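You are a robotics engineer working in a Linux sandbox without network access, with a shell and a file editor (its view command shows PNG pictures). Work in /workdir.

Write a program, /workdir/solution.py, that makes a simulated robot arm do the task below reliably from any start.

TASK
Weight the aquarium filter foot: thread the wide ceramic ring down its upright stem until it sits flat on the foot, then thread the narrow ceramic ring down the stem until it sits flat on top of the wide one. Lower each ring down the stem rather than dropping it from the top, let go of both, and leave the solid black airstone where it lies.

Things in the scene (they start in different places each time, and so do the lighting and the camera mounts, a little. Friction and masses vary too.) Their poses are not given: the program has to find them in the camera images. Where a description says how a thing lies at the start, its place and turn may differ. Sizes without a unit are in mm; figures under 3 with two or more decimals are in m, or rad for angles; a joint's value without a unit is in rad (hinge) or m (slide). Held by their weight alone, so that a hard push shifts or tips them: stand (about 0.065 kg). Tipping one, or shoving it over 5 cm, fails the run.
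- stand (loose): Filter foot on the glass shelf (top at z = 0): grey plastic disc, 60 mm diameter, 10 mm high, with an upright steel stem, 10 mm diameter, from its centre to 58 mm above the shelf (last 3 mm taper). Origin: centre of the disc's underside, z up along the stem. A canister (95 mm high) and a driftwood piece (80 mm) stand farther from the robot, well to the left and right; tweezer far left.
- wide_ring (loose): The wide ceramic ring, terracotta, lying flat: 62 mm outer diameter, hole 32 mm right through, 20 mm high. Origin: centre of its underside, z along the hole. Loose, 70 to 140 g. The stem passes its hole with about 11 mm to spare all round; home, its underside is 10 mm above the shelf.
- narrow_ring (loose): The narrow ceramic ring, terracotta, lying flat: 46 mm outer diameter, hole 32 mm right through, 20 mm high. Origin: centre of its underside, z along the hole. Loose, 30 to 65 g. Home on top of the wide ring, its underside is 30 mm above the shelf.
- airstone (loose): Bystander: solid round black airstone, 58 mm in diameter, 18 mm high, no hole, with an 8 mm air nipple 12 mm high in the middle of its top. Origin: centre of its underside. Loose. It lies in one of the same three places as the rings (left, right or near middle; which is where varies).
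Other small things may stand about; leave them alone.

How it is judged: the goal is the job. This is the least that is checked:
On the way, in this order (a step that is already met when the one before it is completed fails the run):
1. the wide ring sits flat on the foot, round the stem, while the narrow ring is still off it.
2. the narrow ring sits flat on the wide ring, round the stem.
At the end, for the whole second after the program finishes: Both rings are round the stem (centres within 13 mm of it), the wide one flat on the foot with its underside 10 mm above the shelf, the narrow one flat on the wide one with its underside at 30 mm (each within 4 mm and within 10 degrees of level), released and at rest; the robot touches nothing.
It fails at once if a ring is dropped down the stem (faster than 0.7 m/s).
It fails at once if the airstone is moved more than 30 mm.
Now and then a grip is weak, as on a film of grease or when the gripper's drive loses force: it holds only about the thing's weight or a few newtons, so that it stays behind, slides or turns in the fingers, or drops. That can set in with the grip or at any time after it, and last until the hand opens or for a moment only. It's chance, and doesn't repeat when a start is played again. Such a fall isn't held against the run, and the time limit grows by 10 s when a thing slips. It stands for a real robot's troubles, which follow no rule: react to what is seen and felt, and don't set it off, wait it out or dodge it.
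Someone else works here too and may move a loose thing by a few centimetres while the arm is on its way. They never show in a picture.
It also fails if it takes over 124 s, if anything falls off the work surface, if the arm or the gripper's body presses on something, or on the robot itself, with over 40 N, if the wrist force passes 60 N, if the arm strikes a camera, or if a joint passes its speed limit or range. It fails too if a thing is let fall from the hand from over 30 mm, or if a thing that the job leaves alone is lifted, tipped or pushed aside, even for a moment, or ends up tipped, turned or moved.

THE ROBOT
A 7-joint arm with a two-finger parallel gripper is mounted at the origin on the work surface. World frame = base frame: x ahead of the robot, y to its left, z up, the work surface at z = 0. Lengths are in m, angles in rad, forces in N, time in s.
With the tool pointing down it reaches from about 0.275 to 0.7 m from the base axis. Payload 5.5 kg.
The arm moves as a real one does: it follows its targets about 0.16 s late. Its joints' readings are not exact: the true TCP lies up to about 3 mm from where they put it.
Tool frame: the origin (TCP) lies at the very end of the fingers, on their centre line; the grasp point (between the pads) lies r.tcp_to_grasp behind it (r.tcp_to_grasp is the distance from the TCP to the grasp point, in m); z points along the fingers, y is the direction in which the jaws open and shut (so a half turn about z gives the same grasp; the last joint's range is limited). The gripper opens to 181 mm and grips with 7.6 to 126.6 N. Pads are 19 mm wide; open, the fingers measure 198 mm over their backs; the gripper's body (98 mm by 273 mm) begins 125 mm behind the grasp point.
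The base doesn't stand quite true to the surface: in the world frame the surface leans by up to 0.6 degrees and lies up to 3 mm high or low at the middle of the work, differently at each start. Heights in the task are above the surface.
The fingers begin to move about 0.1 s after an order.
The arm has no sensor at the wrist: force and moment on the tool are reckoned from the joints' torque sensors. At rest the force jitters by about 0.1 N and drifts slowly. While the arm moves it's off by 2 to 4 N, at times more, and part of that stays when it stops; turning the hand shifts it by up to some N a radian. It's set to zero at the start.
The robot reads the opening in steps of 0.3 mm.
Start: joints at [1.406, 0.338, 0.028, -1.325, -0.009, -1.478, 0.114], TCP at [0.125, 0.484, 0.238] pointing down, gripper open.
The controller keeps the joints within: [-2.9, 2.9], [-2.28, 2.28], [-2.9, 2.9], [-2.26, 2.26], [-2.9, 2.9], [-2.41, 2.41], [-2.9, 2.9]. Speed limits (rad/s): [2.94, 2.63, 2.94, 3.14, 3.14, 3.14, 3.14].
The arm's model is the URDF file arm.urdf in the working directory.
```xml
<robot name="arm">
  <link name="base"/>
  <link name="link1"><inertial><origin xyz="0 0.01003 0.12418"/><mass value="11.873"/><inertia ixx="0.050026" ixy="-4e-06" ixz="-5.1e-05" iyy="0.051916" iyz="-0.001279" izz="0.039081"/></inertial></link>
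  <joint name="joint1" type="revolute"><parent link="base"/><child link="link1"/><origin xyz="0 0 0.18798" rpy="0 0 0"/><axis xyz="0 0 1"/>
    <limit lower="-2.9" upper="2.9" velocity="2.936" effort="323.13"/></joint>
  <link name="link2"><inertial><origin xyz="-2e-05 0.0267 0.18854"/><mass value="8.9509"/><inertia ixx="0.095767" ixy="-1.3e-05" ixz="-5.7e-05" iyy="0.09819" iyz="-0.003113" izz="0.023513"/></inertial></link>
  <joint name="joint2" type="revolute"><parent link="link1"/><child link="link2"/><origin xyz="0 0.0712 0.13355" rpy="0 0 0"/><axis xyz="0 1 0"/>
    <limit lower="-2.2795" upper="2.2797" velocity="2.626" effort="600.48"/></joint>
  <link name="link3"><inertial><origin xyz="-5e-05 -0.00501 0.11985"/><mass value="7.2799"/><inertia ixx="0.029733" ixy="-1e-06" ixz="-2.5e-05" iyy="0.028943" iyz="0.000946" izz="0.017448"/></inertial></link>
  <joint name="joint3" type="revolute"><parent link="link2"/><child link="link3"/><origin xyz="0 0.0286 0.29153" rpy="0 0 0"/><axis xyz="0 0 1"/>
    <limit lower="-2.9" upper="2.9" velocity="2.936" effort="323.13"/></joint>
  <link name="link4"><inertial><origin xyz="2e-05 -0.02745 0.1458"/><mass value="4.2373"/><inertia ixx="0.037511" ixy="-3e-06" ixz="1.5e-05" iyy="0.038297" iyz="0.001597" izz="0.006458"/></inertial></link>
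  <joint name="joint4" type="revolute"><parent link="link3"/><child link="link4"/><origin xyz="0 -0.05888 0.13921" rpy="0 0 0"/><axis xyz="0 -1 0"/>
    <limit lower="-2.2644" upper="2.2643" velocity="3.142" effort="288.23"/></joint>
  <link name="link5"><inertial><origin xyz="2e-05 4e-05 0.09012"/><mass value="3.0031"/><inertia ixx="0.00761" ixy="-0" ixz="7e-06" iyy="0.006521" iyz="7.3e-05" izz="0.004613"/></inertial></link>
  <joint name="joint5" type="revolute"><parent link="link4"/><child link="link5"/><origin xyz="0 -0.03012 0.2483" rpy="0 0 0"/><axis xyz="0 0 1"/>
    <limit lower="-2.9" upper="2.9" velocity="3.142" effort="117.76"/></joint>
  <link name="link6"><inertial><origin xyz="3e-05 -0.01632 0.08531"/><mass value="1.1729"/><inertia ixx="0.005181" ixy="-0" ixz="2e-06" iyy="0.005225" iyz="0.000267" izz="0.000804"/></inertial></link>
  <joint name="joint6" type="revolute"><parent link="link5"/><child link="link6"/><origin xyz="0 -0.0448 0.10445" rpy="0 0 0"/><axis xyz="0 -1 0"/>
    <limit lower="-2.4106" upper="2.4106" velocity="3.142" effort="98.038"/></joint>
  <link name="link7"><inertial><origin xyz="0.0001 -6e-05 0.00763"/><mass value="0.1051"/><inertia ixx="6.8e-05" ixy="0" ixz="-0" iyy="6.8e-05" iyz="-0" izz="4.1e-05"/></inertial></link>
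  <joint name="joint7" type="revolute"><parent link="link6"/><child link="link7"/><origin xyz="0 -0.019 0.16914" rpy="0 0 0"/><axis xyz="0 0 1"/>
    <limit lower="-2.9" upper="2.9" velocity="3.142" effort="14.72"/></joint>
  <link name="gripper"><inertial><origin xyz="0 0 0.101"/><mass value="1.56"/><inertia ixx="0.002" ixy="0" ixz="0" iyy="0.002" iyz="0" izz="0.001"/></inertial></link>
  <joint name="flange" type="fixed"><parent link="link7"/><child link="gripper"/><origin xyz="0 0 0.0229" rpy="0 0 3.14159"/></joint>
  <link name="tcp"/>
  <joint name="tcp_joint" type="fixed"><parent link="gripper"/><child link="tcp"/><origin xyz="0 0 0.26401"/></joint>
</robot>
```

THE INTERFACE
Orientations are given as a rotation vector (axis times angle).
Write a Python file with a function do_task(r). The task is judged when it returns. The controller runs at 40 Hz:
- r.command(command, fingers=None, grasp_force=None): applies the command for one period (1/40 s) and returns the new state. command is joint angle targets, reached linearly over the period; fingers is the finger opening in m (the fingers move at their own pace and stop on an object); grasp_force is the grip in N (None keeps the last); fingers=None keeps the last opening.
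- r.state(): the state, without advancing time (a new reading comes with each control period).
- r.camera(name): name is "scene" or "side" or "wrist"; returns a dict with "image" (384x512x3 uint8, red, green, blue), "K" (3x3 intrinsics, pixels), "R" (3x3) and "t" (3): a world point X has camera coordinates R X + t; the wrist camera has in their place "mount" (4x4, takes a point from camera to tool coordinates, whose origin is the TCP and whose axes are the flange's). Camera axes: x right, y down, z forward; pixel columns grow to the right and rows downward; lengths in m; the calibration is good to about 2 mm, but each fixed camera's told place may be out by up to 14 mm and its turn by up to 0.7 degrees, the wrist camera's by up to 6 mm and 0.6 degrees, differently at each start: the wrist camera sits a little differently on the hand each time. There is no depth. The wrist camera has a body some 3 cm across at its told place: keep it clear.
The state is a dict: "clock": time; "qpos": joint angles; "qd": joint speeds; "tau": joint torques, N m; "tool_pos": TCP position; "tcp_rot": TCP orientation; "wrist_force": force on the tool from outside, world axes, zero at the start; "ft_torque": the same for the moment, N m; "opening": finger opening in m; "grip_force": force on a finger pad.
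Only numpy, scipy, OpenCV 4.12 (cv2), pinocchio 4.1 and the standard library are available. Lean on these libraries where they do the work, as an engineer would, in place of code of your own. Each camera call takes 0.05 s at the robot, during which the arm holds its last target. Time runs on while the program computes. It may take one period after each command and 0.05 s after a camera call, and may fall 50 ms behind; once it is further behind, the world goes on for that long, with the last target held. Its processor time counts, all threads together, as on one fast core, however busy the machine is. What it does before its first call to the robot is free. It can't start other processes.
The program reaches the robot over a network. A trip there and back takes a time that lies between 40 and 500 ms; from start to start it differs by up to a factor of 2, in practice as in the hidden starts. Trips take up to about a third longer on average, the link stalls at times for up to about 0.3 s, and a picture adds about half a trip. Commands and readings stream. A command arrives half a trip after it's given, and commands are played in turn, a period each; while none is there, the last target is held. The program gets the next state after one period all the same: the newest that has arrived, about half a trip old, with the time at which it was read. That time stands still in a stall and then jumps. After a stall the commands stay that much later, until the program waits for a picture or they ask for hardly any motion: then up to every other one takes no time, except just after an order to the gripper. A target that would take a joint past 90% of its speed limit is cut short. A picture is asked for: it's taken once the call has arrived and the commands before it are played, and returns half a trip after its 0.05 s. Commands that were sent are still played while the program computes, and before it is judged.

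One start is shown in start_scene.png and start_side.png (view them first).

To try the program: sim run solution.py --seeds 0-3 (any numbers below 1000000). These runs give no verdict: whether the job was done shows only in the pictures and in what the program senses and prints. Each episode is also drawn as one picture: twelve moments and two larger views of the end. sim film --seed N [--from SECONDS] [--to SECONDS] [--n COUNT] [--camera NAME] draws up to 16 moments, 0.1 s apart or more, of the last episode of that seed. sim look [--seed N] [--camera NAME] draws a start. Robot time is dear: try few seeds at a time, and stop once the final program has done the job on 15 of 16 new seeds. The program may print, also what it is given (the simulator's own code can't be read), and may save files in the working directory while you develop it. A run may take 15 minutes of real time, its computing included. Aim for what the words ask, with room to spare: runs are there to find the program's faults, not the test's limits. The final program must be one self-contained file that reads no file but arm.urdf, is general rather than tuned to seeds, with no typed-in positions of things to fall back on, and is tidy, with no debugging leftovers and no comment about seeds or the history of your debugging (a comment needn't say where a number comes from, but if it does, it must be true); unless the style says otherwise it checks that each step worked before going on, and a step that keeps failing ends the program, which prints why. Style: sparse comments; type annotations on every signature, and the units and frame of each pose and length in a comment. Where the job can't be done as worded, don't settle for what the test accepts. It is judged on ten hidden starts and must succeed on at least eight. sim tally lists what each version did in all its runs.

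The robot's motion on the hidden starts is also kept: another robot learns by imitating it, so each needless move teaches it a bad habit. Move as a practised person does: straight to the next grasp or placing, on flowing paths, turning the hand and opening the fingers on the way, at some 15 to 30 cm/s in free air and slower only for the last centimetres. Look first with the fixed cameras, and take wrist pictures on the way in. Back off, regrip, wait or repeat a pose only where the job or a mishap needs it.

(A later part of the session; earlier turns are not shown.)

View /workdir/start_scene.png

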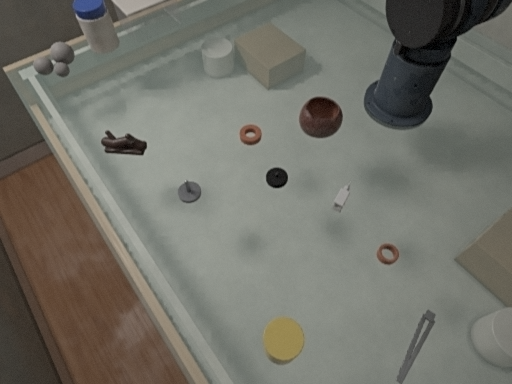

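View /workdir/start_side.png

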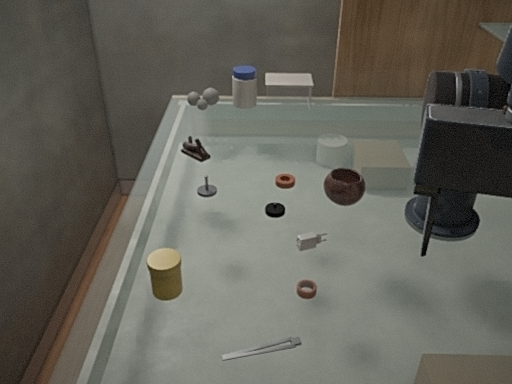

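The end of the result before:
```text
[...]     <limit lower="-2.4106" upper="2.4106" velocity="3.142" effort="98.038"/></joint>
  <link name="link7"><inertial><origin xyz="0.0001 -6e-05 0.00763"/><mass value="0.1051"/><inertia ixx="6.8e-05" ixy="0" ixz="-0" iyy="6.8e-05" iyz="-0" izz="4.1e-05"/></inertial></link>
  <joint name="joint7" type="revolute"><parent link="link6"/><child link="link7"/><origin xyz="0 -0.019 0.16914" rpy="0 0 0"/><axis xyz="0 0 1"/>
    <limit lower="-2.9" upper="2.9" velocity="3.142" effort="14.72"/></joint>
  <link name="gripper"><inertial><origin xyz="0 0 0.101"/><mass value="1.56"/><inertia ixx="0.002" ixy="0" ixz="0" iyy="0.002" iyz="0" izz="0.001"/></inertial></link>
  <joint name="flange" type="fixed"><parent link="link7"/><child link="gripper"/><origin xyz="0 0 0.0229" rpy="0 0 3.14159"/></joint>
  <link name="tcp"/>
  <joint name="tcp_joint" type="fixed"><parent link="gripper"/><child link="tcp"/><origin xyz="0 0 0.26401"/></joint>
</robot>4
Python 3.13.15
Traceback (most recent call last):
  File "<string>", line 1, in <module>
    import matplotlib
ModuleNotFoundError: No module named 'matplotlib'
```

```bash
cd /workdir; for c in run look film tally; do sim $c --help; done; ls pics; for s in 1 2 3 4 5 6; do sim look --seed $s; done; sim look --seed 1 --camera wrist; ls pics
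```

```text
usage: sim run [-h] [--seeds SEEDS] [--film] program

positional arguments:
  program

options:
  -h, --help     show this help message and exit
  --seeds SEEDS
  --film
usage: sim look [-h] [--seed SEED] [--camera CAMERA]

options:
  -h, --help       show this help message and exit
  --seed SEED
  --camera CAMERA
usage: sim film [-h] [--seed SEED] [--from START] [--to STOP] [--n N]
                [--camera CAMERA]

options:
  -h, --help       show this help message and exit
  --seed SEED
  --from START
  --to STOP
  --n N
  --camera CAMERA
usage: sim tally [-h] [program]

positional arguments:
  program

options:
  -h, --help  show this help message and exit
picture: /workdir/pics/look_1.png
picture: /workdir/pics/look_2.png
picture: /workdir/pics/look_3.png
picture: /workdir/pics/look_4.png
picture: /workdir/pics/look_5.png
picture: /workdir/pics/look_6.png
picture: /workdir/pics/look_7.png
look_1.png
look_2.png
look_3.png
look_4.png
look_5.png
look_6.png
look_7.png
```

```bash
cd /workdir; python3 -c "
import cv2,numpy as np
im=[cv2.imread(f'pics/look_{i}.png') for i in range(1,8)]
print([i.shape for i in im])
cv2.imwrite('m.png',np.vstack([np.hstack(im[0:3]),np.hstack(im[3:6])]))"
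```

View /workdir/m.png

View /workdir/pics/look_7.png

```text
[(384, 512, 3), (384, 512, 3), (384, 512, 3), (384, 512, 3), (384, 512, 3), (384, 512, 3), (384, 512, 3)]
```

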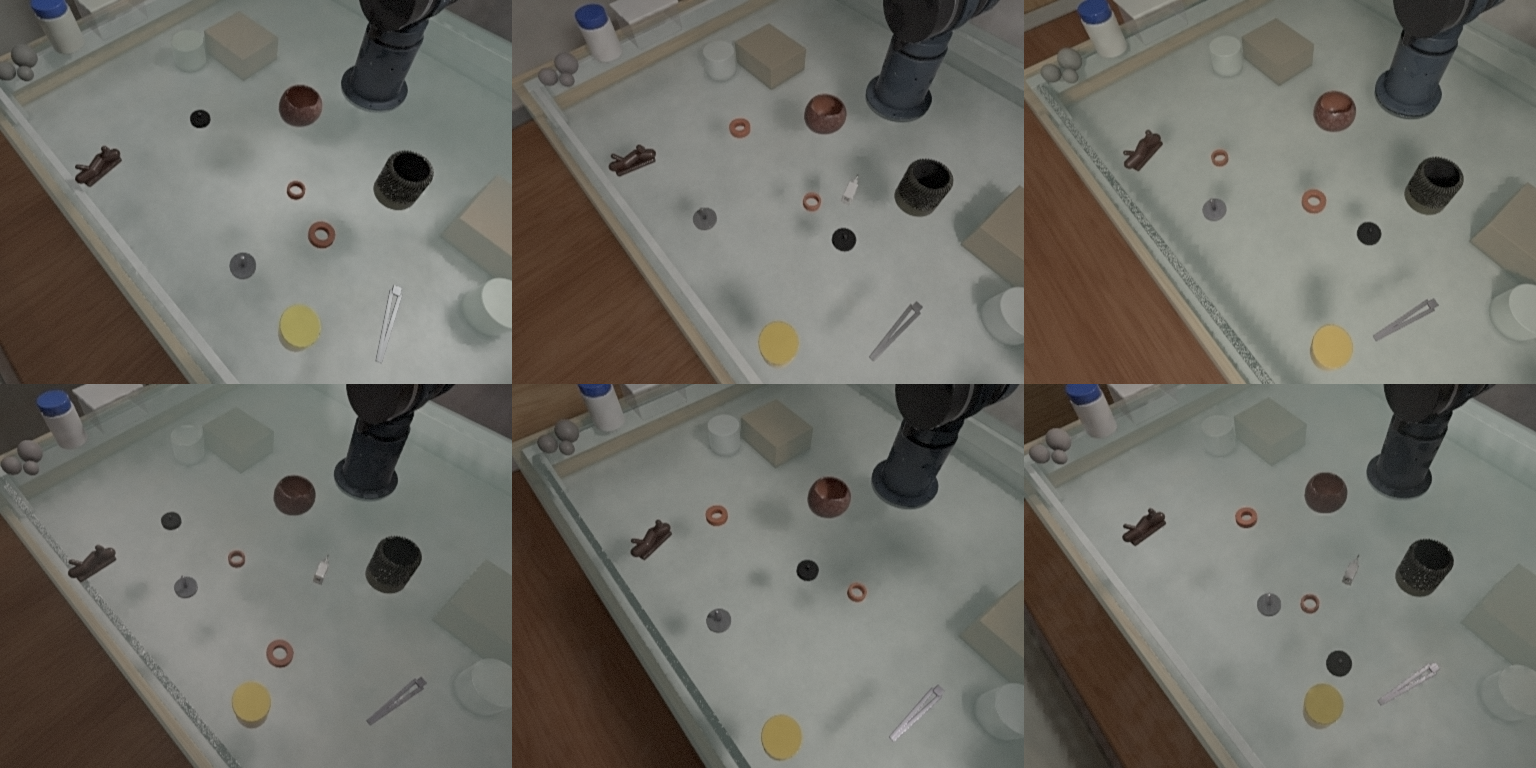

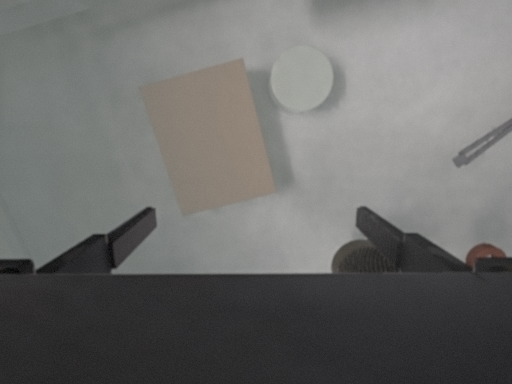

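```bash
cd /workdir; mkdir -p data; cat > probe.py <<'E'
import numpy as np, pickle, time, os, glob
def do_task(r):
    np.set_printoptions(precision=4,suppress=True)
    s=r.state(); d={}
    print(s, r.tcp_to_grasp, [a for a in dir(r) if not a.startswith('_')])
    for n in ('scene','side','wrist'):
        d[n]=r.camera(n); print(n,{k:v for k,v in d[n].items() if k!='image'}, r.state()['clock'])
    d['s']=s
    print([round(r.command(s['qpos'])['clock'],3) for i in range(10)])
    pickle.dump(d,open(f"data/p{len(glob.glob('data/p*'))}_{os.getpid()}.pkl",'wb'))
E
time sim run probe.py --seeds 1-2; ls data pics
```

```text
seed 1: ran (4.18 s)
  peaks (forces smoothed over 0.04 s; joint_speed as a share of its limit): {'wrist_N': 0.12, 'joint_speed': 0.0}
  printed:
    {'clock': 0.0, 'qpos': array([ 1.4058,  0.3387,  0.0281, -1.3255, -0.0092, -1.4785,  0.1141]), 'qd': array([-0.0007, -0.    ,  0.0009,  0.0007,  0.0004,  0.001 ,  0.0004]), 'tau': array([ -0.5013, -54.9649,  -3.5533,  25.7391,  -2.4048,  -0.0049,
             0.0091]), 'tool_pos': array([0.1244, 0.484 , 0.238 ]), 'tcp_rot': array([ 2.4823,  1.9246, -0.0013]), 'wrist_force': array([0., 0., 0.]), 'ft_torque': array([ 0.0044, -0.0101,  0.003 ]), 'grip_force': 0.0, 'opening': 0.18088} 0.0115 ['PlanningError', 'camera', 'command', 'state', 'tcp_to_grasp']
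    scene {'K': array([[358.3794,   0.    , 253.5075],
           [  0.    , 358.3794, 192.9662],
           [  0.    ,   0.    ,   1.    ]]), 'R': array([[-0.7316,  0.6817,  0.0117],
           [ 0.5857,  0.6372, -0.5009],
           [-0.3489, -0.3596, -0.8654]]), 't': array([ 0.368 , -0.3315,  1.0824])} 0.525
    side {'K': array([[492.0977,   0.    , 251.9286],
           [  0.    , 492.0977, 199.2063],
           [  0.    ,   0.    ,   1.    ]]), 'R': array([[-0.9997, -0.0216, -0.0071],
           [-0.006 ,  0.5534, -0.8329],
           [ 0.0219, -0.8326, -0.5534]]), 't': array([0.5425, 0.017 , 1.3819])} 1.375
    wrist {'K': array([[281.3218,   0.    , 257.4083],
           [  0.    , 281.3218, 186.2037],
           [  0.    ,   0.    ,   1.    ]]), 'mount': array([[-0.001 , -0.9748, -0.223 ,  0.0809],
           [ 1.    , -0.0009, -0.0005, -0.0032],
           [ 0.0003, -0.223 ,  0.9748, -0.2436],
           [ 0.    ,  0.    ,  0.    ,  1.    ]])} 2.1667
    [2.167, 2.167, 2.167, 2.167, 2.167, 2.167, 2.192, 2.217, 2.242, 2.267]
seed 2: ran (3.46 s)
  peaks (forces smoothed over 0.04 s; joint_speed as a share of its limit): {'wrist_N': 0.03, 'joint_speed': 0.0}
  printed:
    {'clock': 0.0, 'qpos': array([ 1.4058,  0.3387,  0.0281, -1.3255, -0.0092, -1.4785,  0.1141]), 'qd': array([ 0.0005,  0.0004,  0.0005, -0.0004,  0.0004,  0.    ,  0.    ]), 'tau': array([  0.1255, -72.0741,  -3.4178,  25.6568,  -2.3429,  -0.0559,
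            -0.0016]), 'tool_pos': array([0.1245, 0.484 , 0.238 ]), 'tcp_rot': array([ 2.4823,  1.9246, -0.0013]), 'wrist_force': array([0., 0., 0.]), 'ft_torque': array([ 0.0011,  0.0058, -0.0032]), 'grip_force': 0.0, 'opening': 0.18088} 0.0115 ['PlanningError', 'camera', 'command', 'state', 'tcp_to_grasp']
    scene {'K': array([[358.3794,   0.    , 253.5075],
           [  0.    , 358.3794, 192.9662],
           [  0.    ,   0.    ,   1.    ]]), 'R': array([[-0.7585,  0.6517, -0.005 ],
           [ 0.5623,  0.6505, -0.5105],
           [-0.3294, -0.39  , -0.8599]]), 't': array([ 0.3993, -0.3125,  1.1083])} 0.375
    side {'K': array([[492.0977,   0.    , 251.9286],
           [  0.    , 492.0977, 199.2063],
           [  0.    ,   0.    ,   1.    ]]), 'R': array([[-0.9983, -0.0589, -0.0035],
           [-0.0305,  0.5673, -0.823 ],
           [ 0.0504, -0.8214, -0.5681]]), 't': array([0.5727, 0.0293, 1.3862])} 0.9333
    wrist {'K': array([[281.3218,   0.    , 257.4083],
           [  0.    , 281.3218, 186.2037],
           [  0.    ,   0.    ,   1.    ]]), 'mount': array([[-0.001 , -0.9748, -0.223 ,  0.0809],
           [ 1.    , -0.0009, -0.0005, -0.0032],
           [ 0.0003, -0.223 ,  0.9748, -0.2436],
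           [ 0.    ,  0.    ,  0.    ,  1.    ]])} 1.5
    [1.525, 1.55, 1.575, 1.6, 1.625, 1.65, 1.675, 1.7, 1.725, 1.75]
seed 1 drawn, picture: /workdir/pics/film_2_1.png
seed 2 drawn, picture: /workdir/pics/film_2_2.png
2 run
data:
p0_1285.pkl
p1_1284.pkl

pics:
film_2_1.png
film_2_2.png
look_1.png
look_2.png
look_3.png
look_4.png
look_5.png
look_6.png
look_7.png

real	0m4.504s
user	0m0.022s
sys	0m0.004s
```

```bash
cd /workdir; mkdir -p looks; for s in $(seq 7 30); do for c in scene side; do f=$(sim look --seed $s --camera $c | awk '{print $2}'); mv $f looks/${c}_$s.png; done; done; python3 -c "
import cv2,numpy as np
for n,rg in (('a',range(7,19)),('b',range(19,31))):
  im=[cv2.imread(f'looks/scene_{i}.png') for i in rg]
  cv2.imwrite(f'm{n}.png',np.vstack([np.hstack(im[k:k+4]) for k in (0,4,8)]))
im=[cv2.imread(f'looks/side_{i}.png') for i in range(7,19)]
cv2.imwrite(f'mc.png',np.vstack([np.hstack(im[k:k+4]) for k in (0,4,8)]))
"
```

View /workdir/ma.png

View /workdir/mb.png

View /workdir/mc.png

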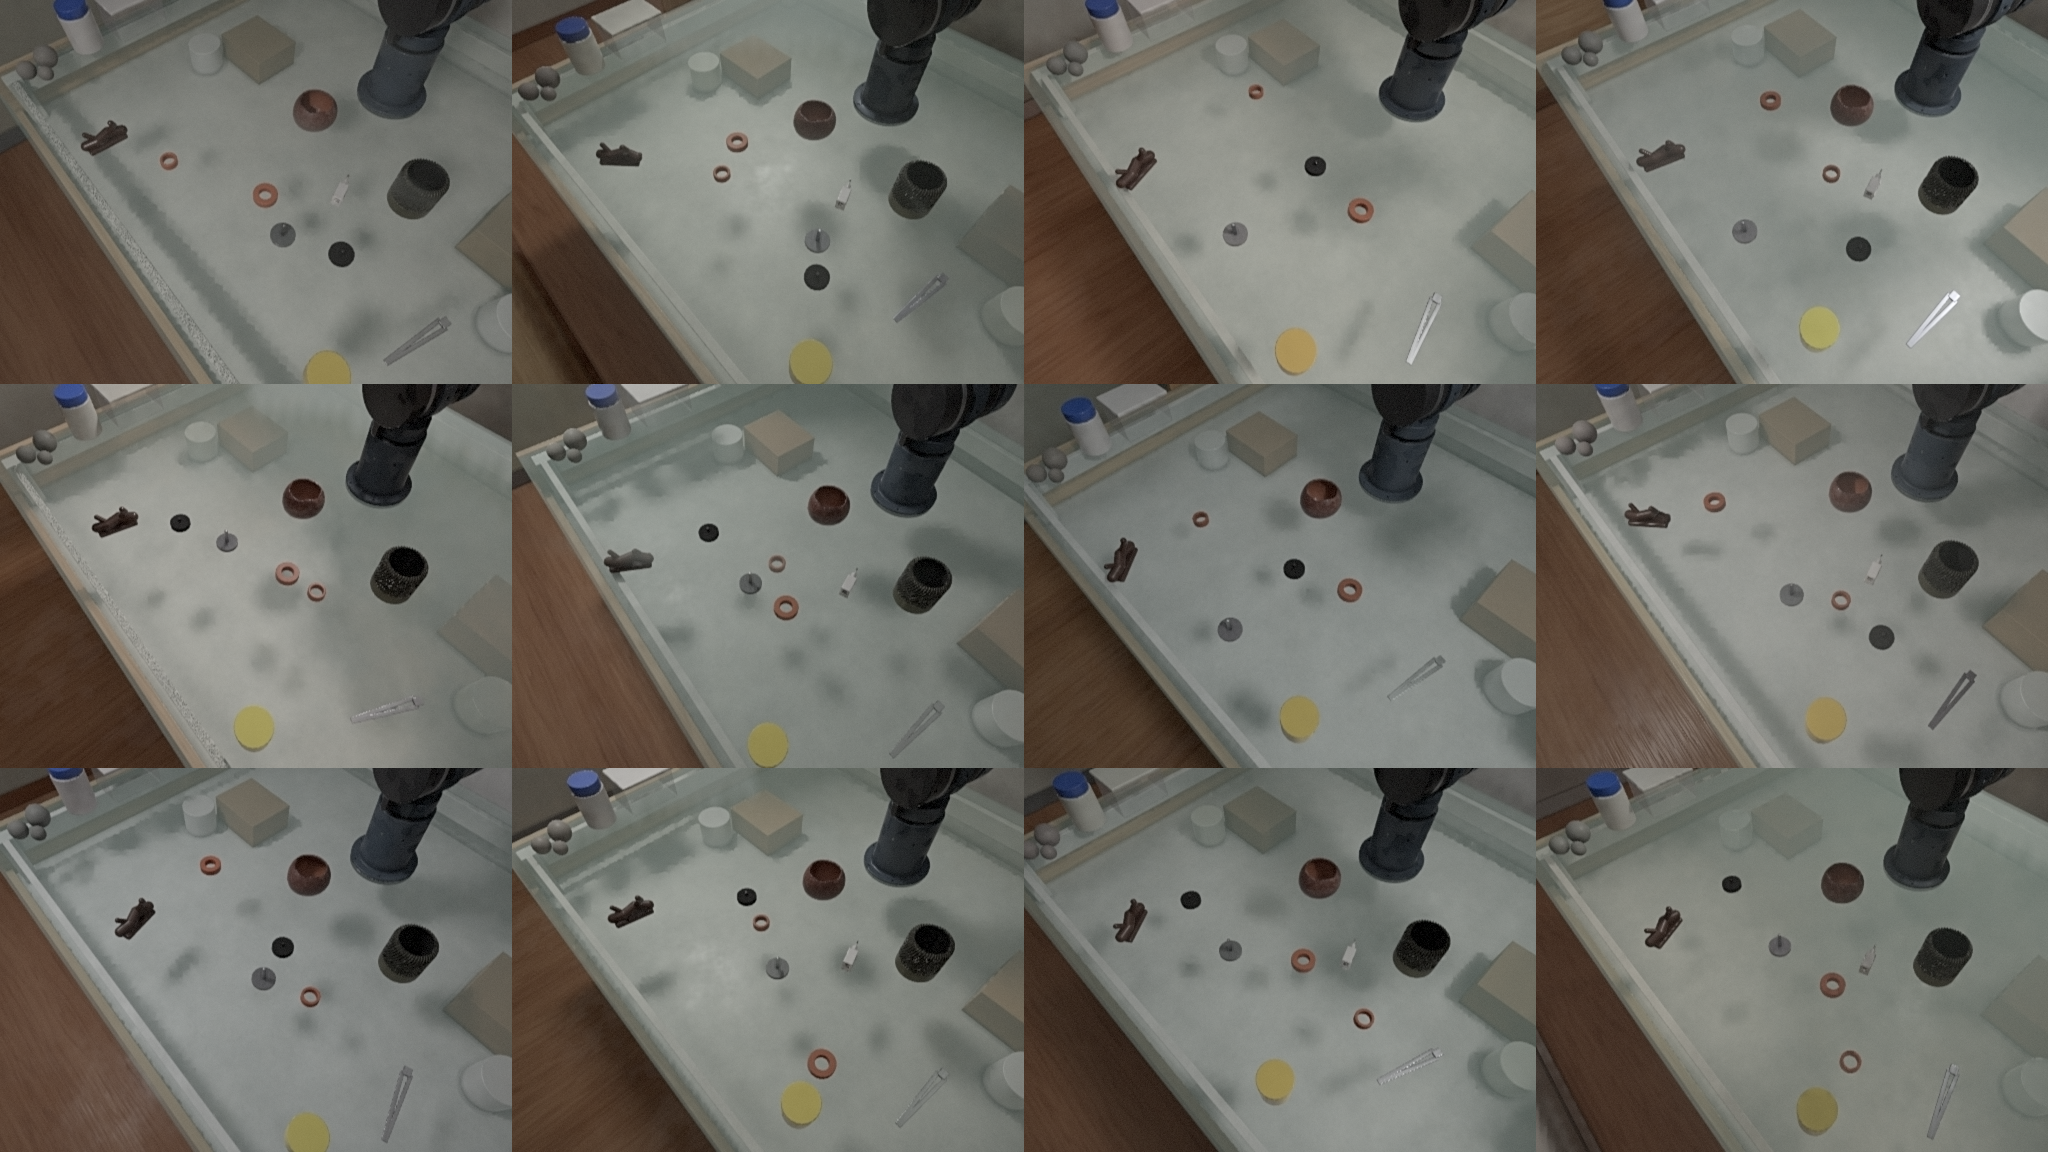

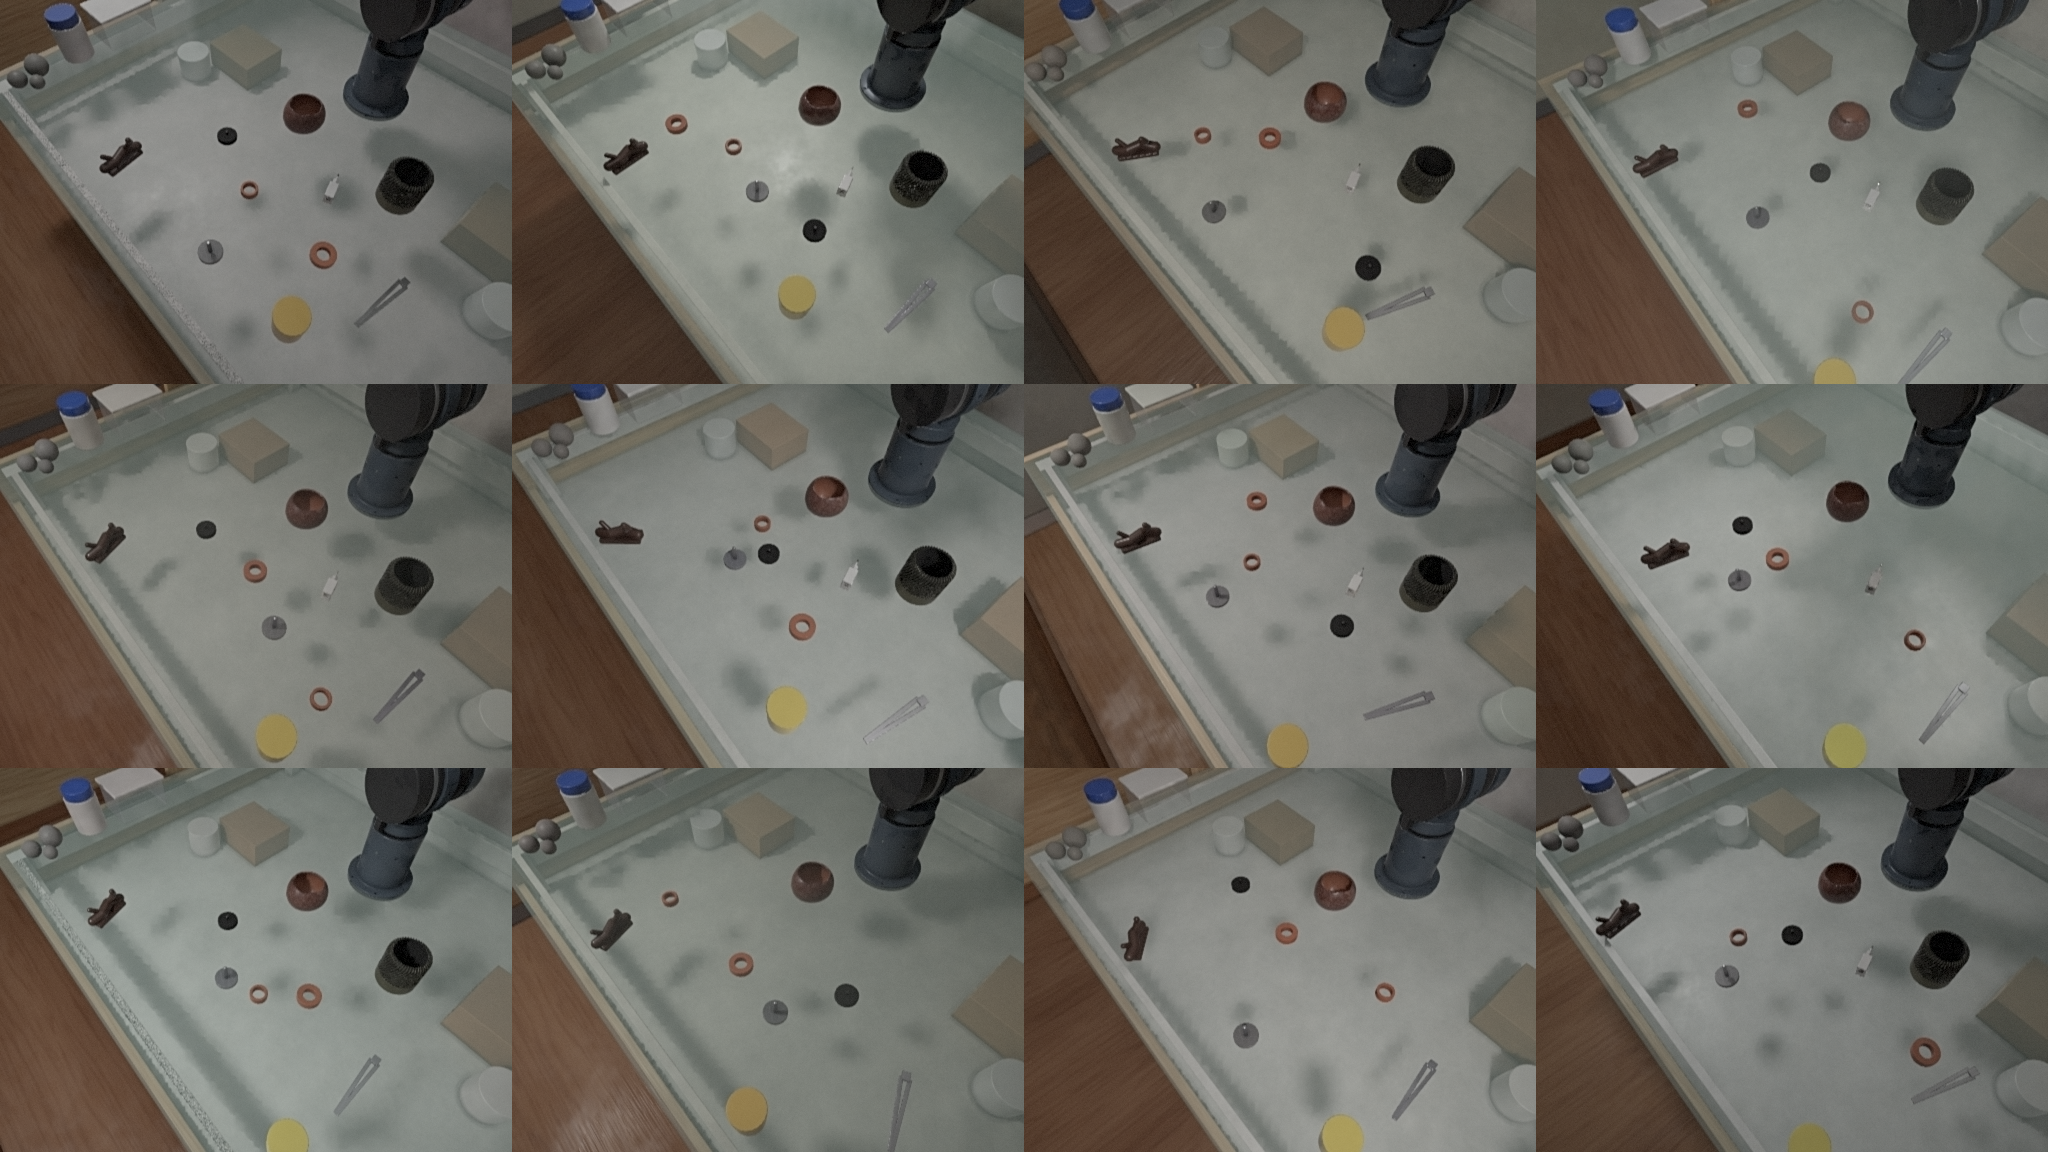

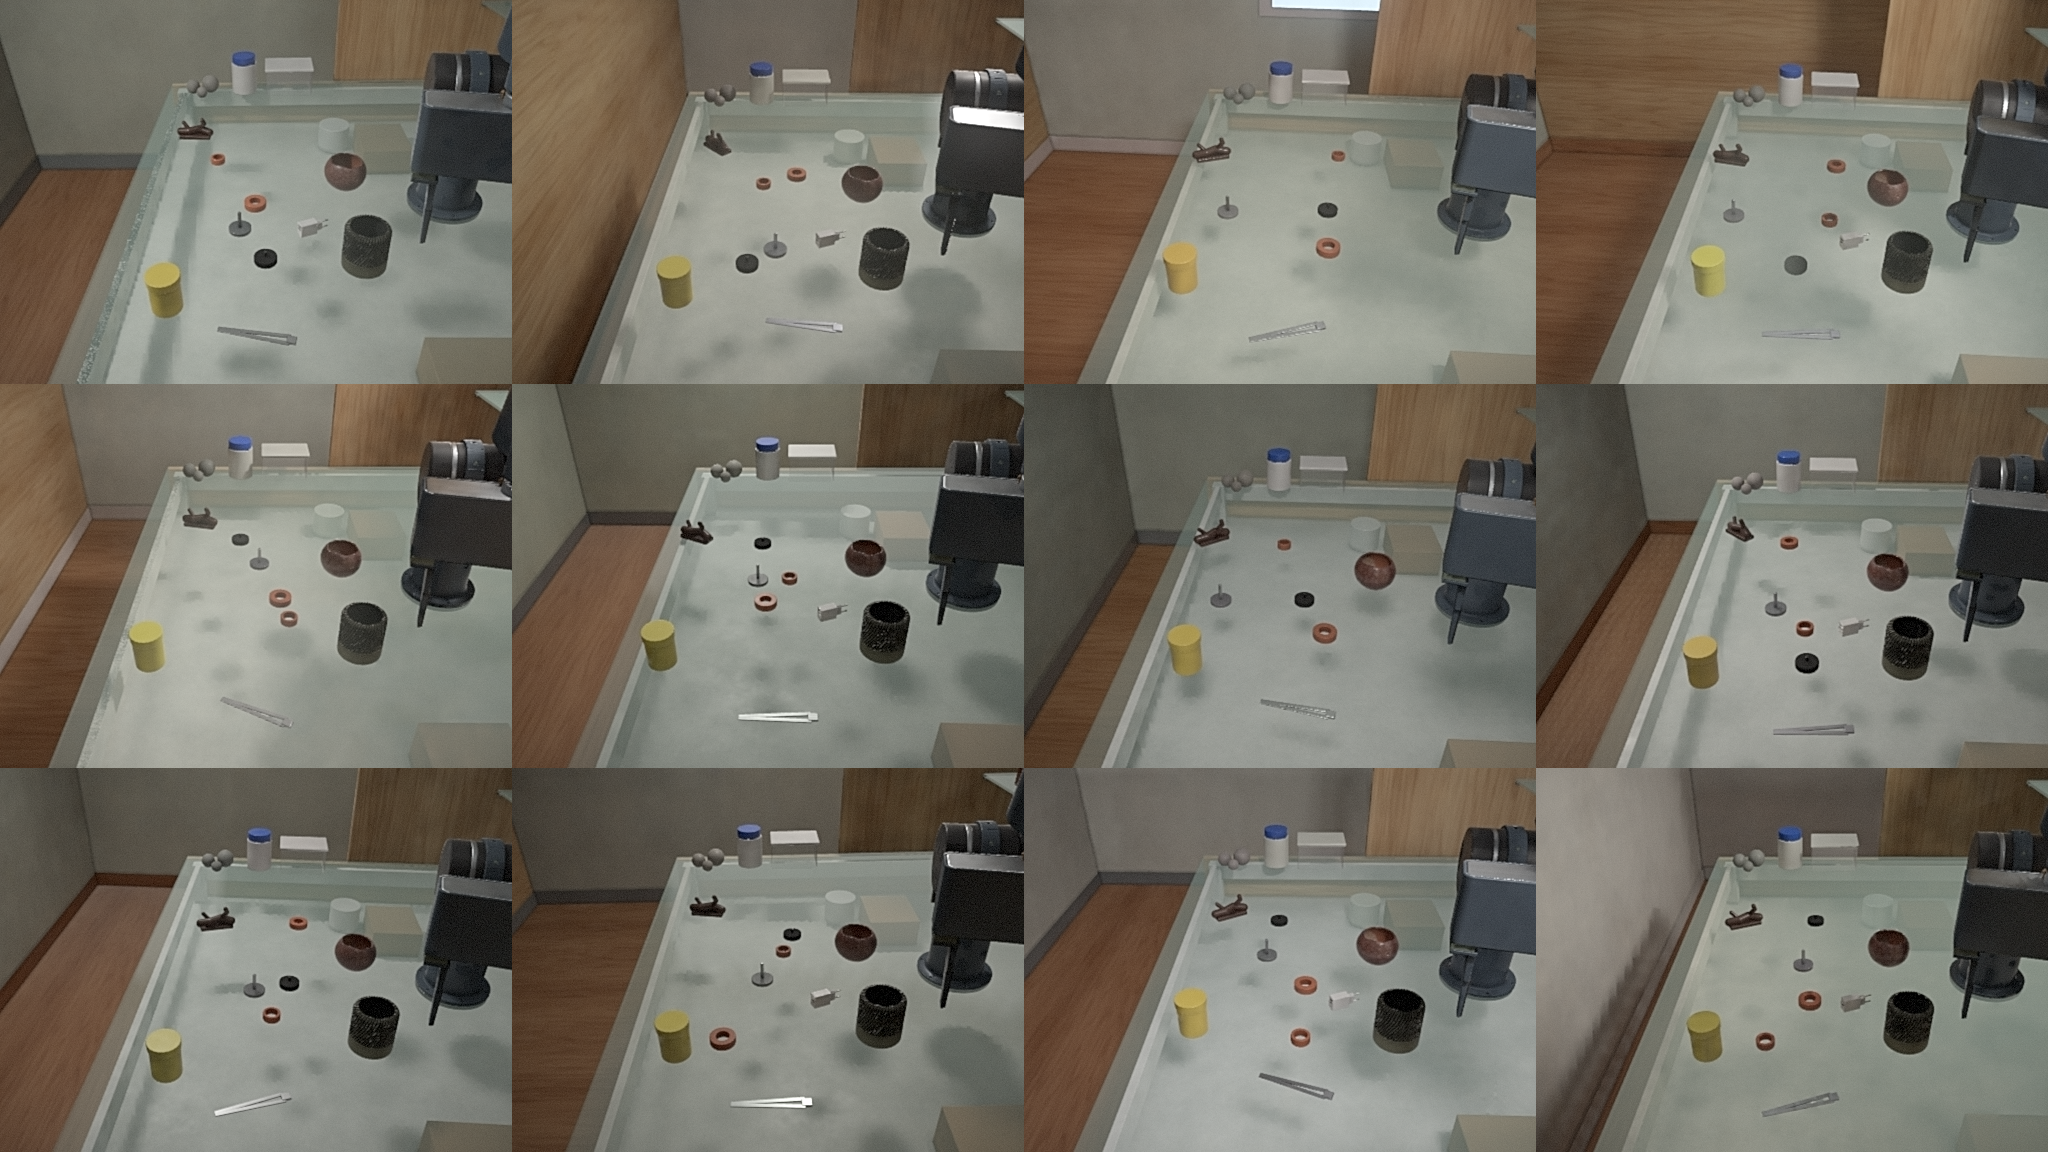

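```bash
cd /workdir; for s in $(seq 1 30); do f=$(sim look --seed $s --camera wrist | awk '{print $2}'); mv $f looks/wrist_$s.png; done; for s in $(seq 1 6); do for c in scene side; do f=$(sim look --seed $s --camera $c | awk '{print $2}'); mv $f looks/${c}_$s.png; done; done; python3 -c "
import cv2,numpy as np,pickle,glob
im=[cv2.resize(cv2.imread(f'looks/wrist_{i}.png')[180:300],None,fx=2,fy=2,interpolation=cv2.INTER_CUBIC) for i in range(1,13)]
cv2.imwrite('m.png',np.clip(np.vstack([np.hstack(im[k:k+2]) for k in range(0,12,2)])*1.5,0,255).astype('uint8'))
d=pickle.load(open(sorted(glob.glob('data/p*'))[0],'rb'))
cv2.imwrite('ma.png',cv2.resize(d['scene']['image'][100:300,120:380,::-1],None,fx=5,fy=5,interpolation=cv2.INTER_NEAREST))
"
```

View /workdir/m.png

View /workdir/ma.png

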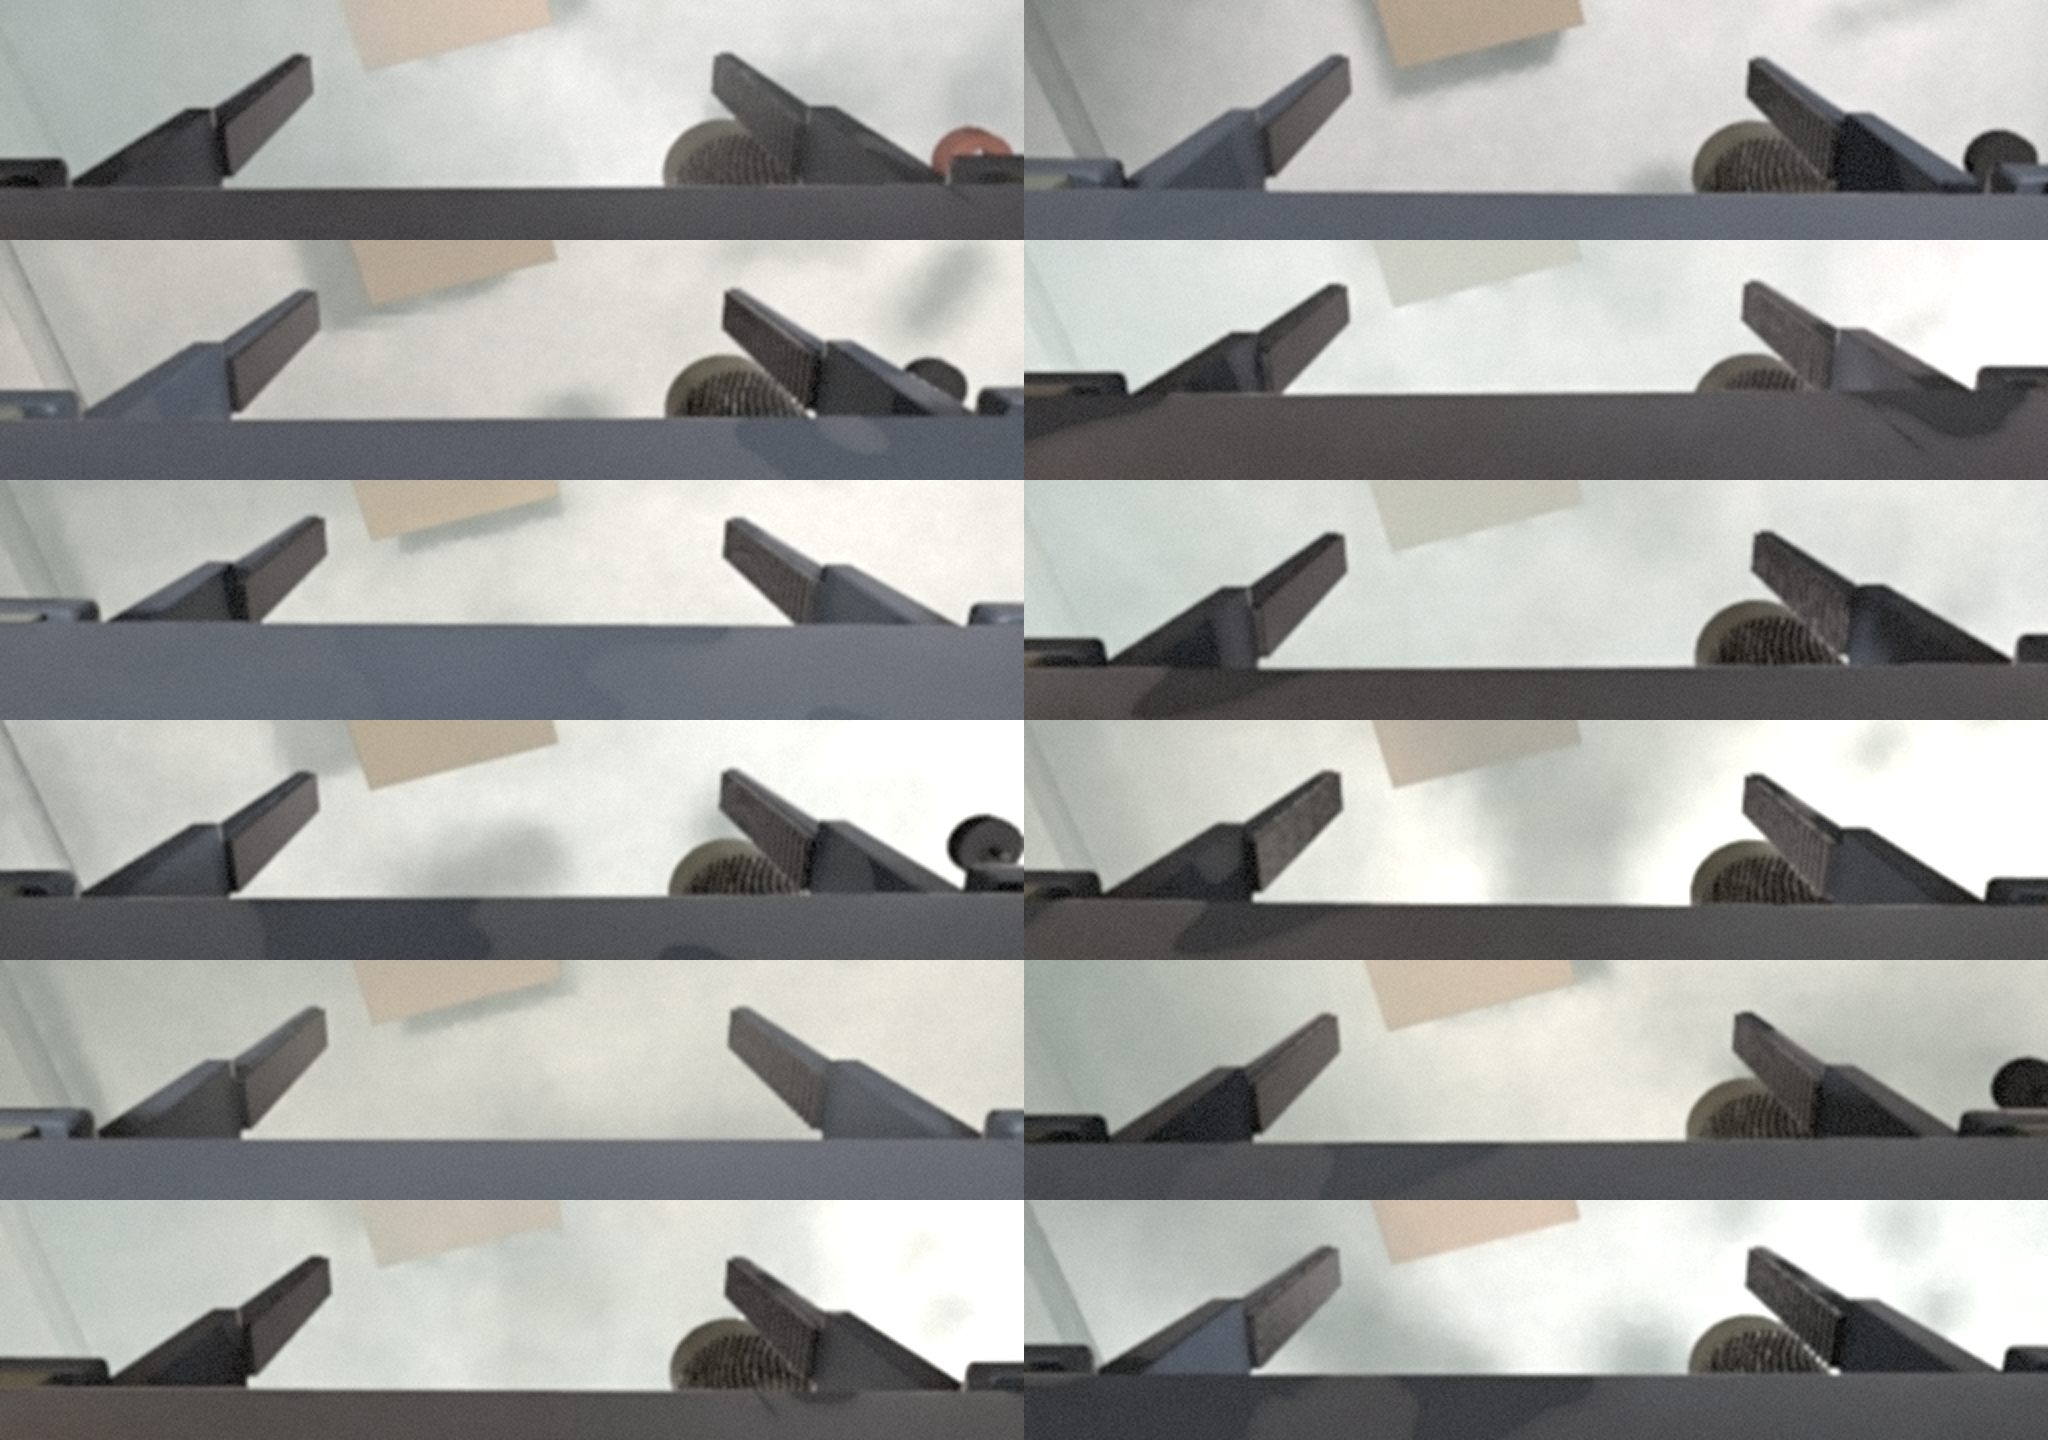

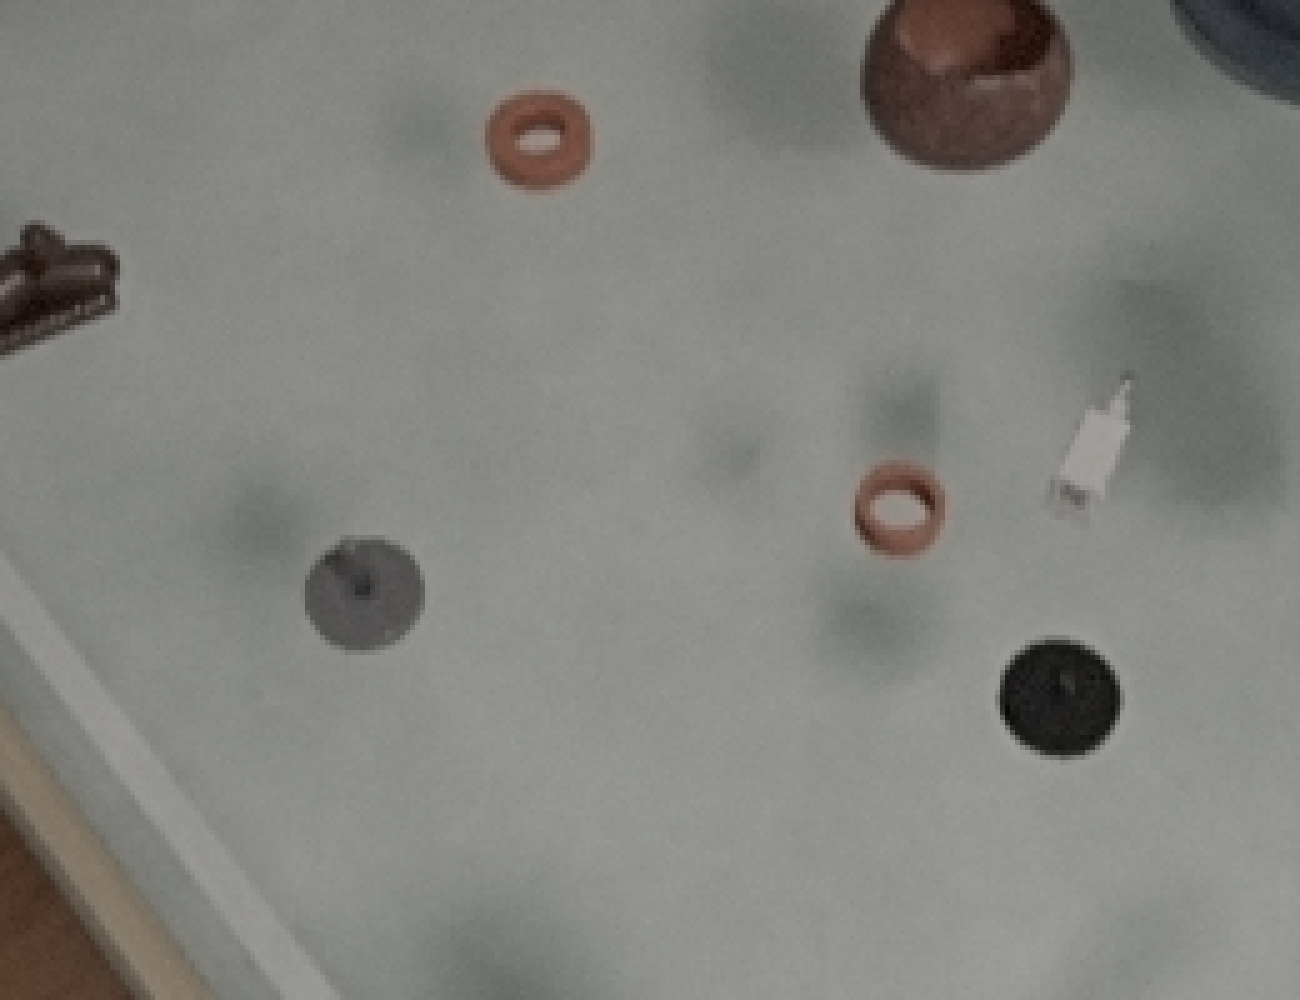

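```bash
cd /workdir; cat > t1.py <<'E'
import cv2,numpy as np,pickle,glob
d=pickle.load(open(sorted(glob.glob('data/p*'))[0],'rb'))['wrist']
K=d['K'];M=np.linalg.inv(d['mount'])
def pr(P):
    c=np.array(P)@M[:3,:3].T+M[:3,3]; c=c@K.T; return c[:,:2]/c[:,2:]
h=0.18088/2
print(pr([[.0095,-h,0],[-.0095,-h,0],[.0095,h,0],[-.0095,h,0]]))
# mean of images aligned on each finger tip
out=[]
for x0,x1 in((100,180),(335,415)):
    ref=cv2.imread('looks/wrist_9.png',0).astype('f4'); acc=[];sh=[]
    tx=(135,170) if x0==100 else (352,385)
    T=ref[195:230,tx[0]:tx[1]]
    for i in range(1,31):
        g=cv2.imread(f'looks/wrist_{i}.png',0).astype('f4')
        R=cv2.matchTemplate(g[180:245,tx[0]-15:tx[1]+15],T,cv2.TM_CCOEFF_NORMED)
        R=cv2.resize(R,None,fx=10,fy=10,interpolation=cv2.INTER_CUBIC)
        p=(np.array(cv2.minMaxLoc(R)[3])+.5)/10-.5-15; sh.append(p)
        acc.append((g,p))
    m=np.mean(sh,0);print(m,np.std(sh,0))
    S=12;A=0
    for g,p in acc:
        o=p-m
        A=A+cv2.warpAffine(g,np.array([[1/S,0,x0+o[0]],[0,1/S,195+o[1]]]),(80*S,80*S),flags=cv2.INTER_CUBIC|cv2.WARP_INVERSE_MAP)
    A=cv2.cvtColor(np.clip(A/30*1.5,0,255).astype('uint8'),cv2.COLOR_GRAY2BGR)
    sg=-1 if x0==100 else 1
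    for a,b in [([.0095,h,0],[-.0095,h,0]),([.0095,h,0],[.0095,h,-.05]),([-.0095,h,0],[-.0095,h,-.05]),([.0095,h,0],[.0095,h+.0085,0]),([.0095,h+.0085,0],[.0095,h+.0085,-.05])]:
        u=(pr(np.array([a,b])*[1,sg,1])-[x0,195])*S
        cv2.line(A,tuple(u[0].astype(int)),tuple(u[1].astype(int)),(0,0,255),1)
    out.append(A)
cv2.imwrite('m.png',np.hstack(out))
E
python3 t1.py
```

View /workdir/m.png

```text
[[160.69969577 203.29859353]
 [162.31019825 223.23638235]
 [361.49067426 203.12138748]
 [359.80006412 223.06929821]]
[-3.34333333  0.94      ] [2.97667973 3.08753947]
[-3.86666667  1.38      ] [3.03524665 3.1367871 ]
```

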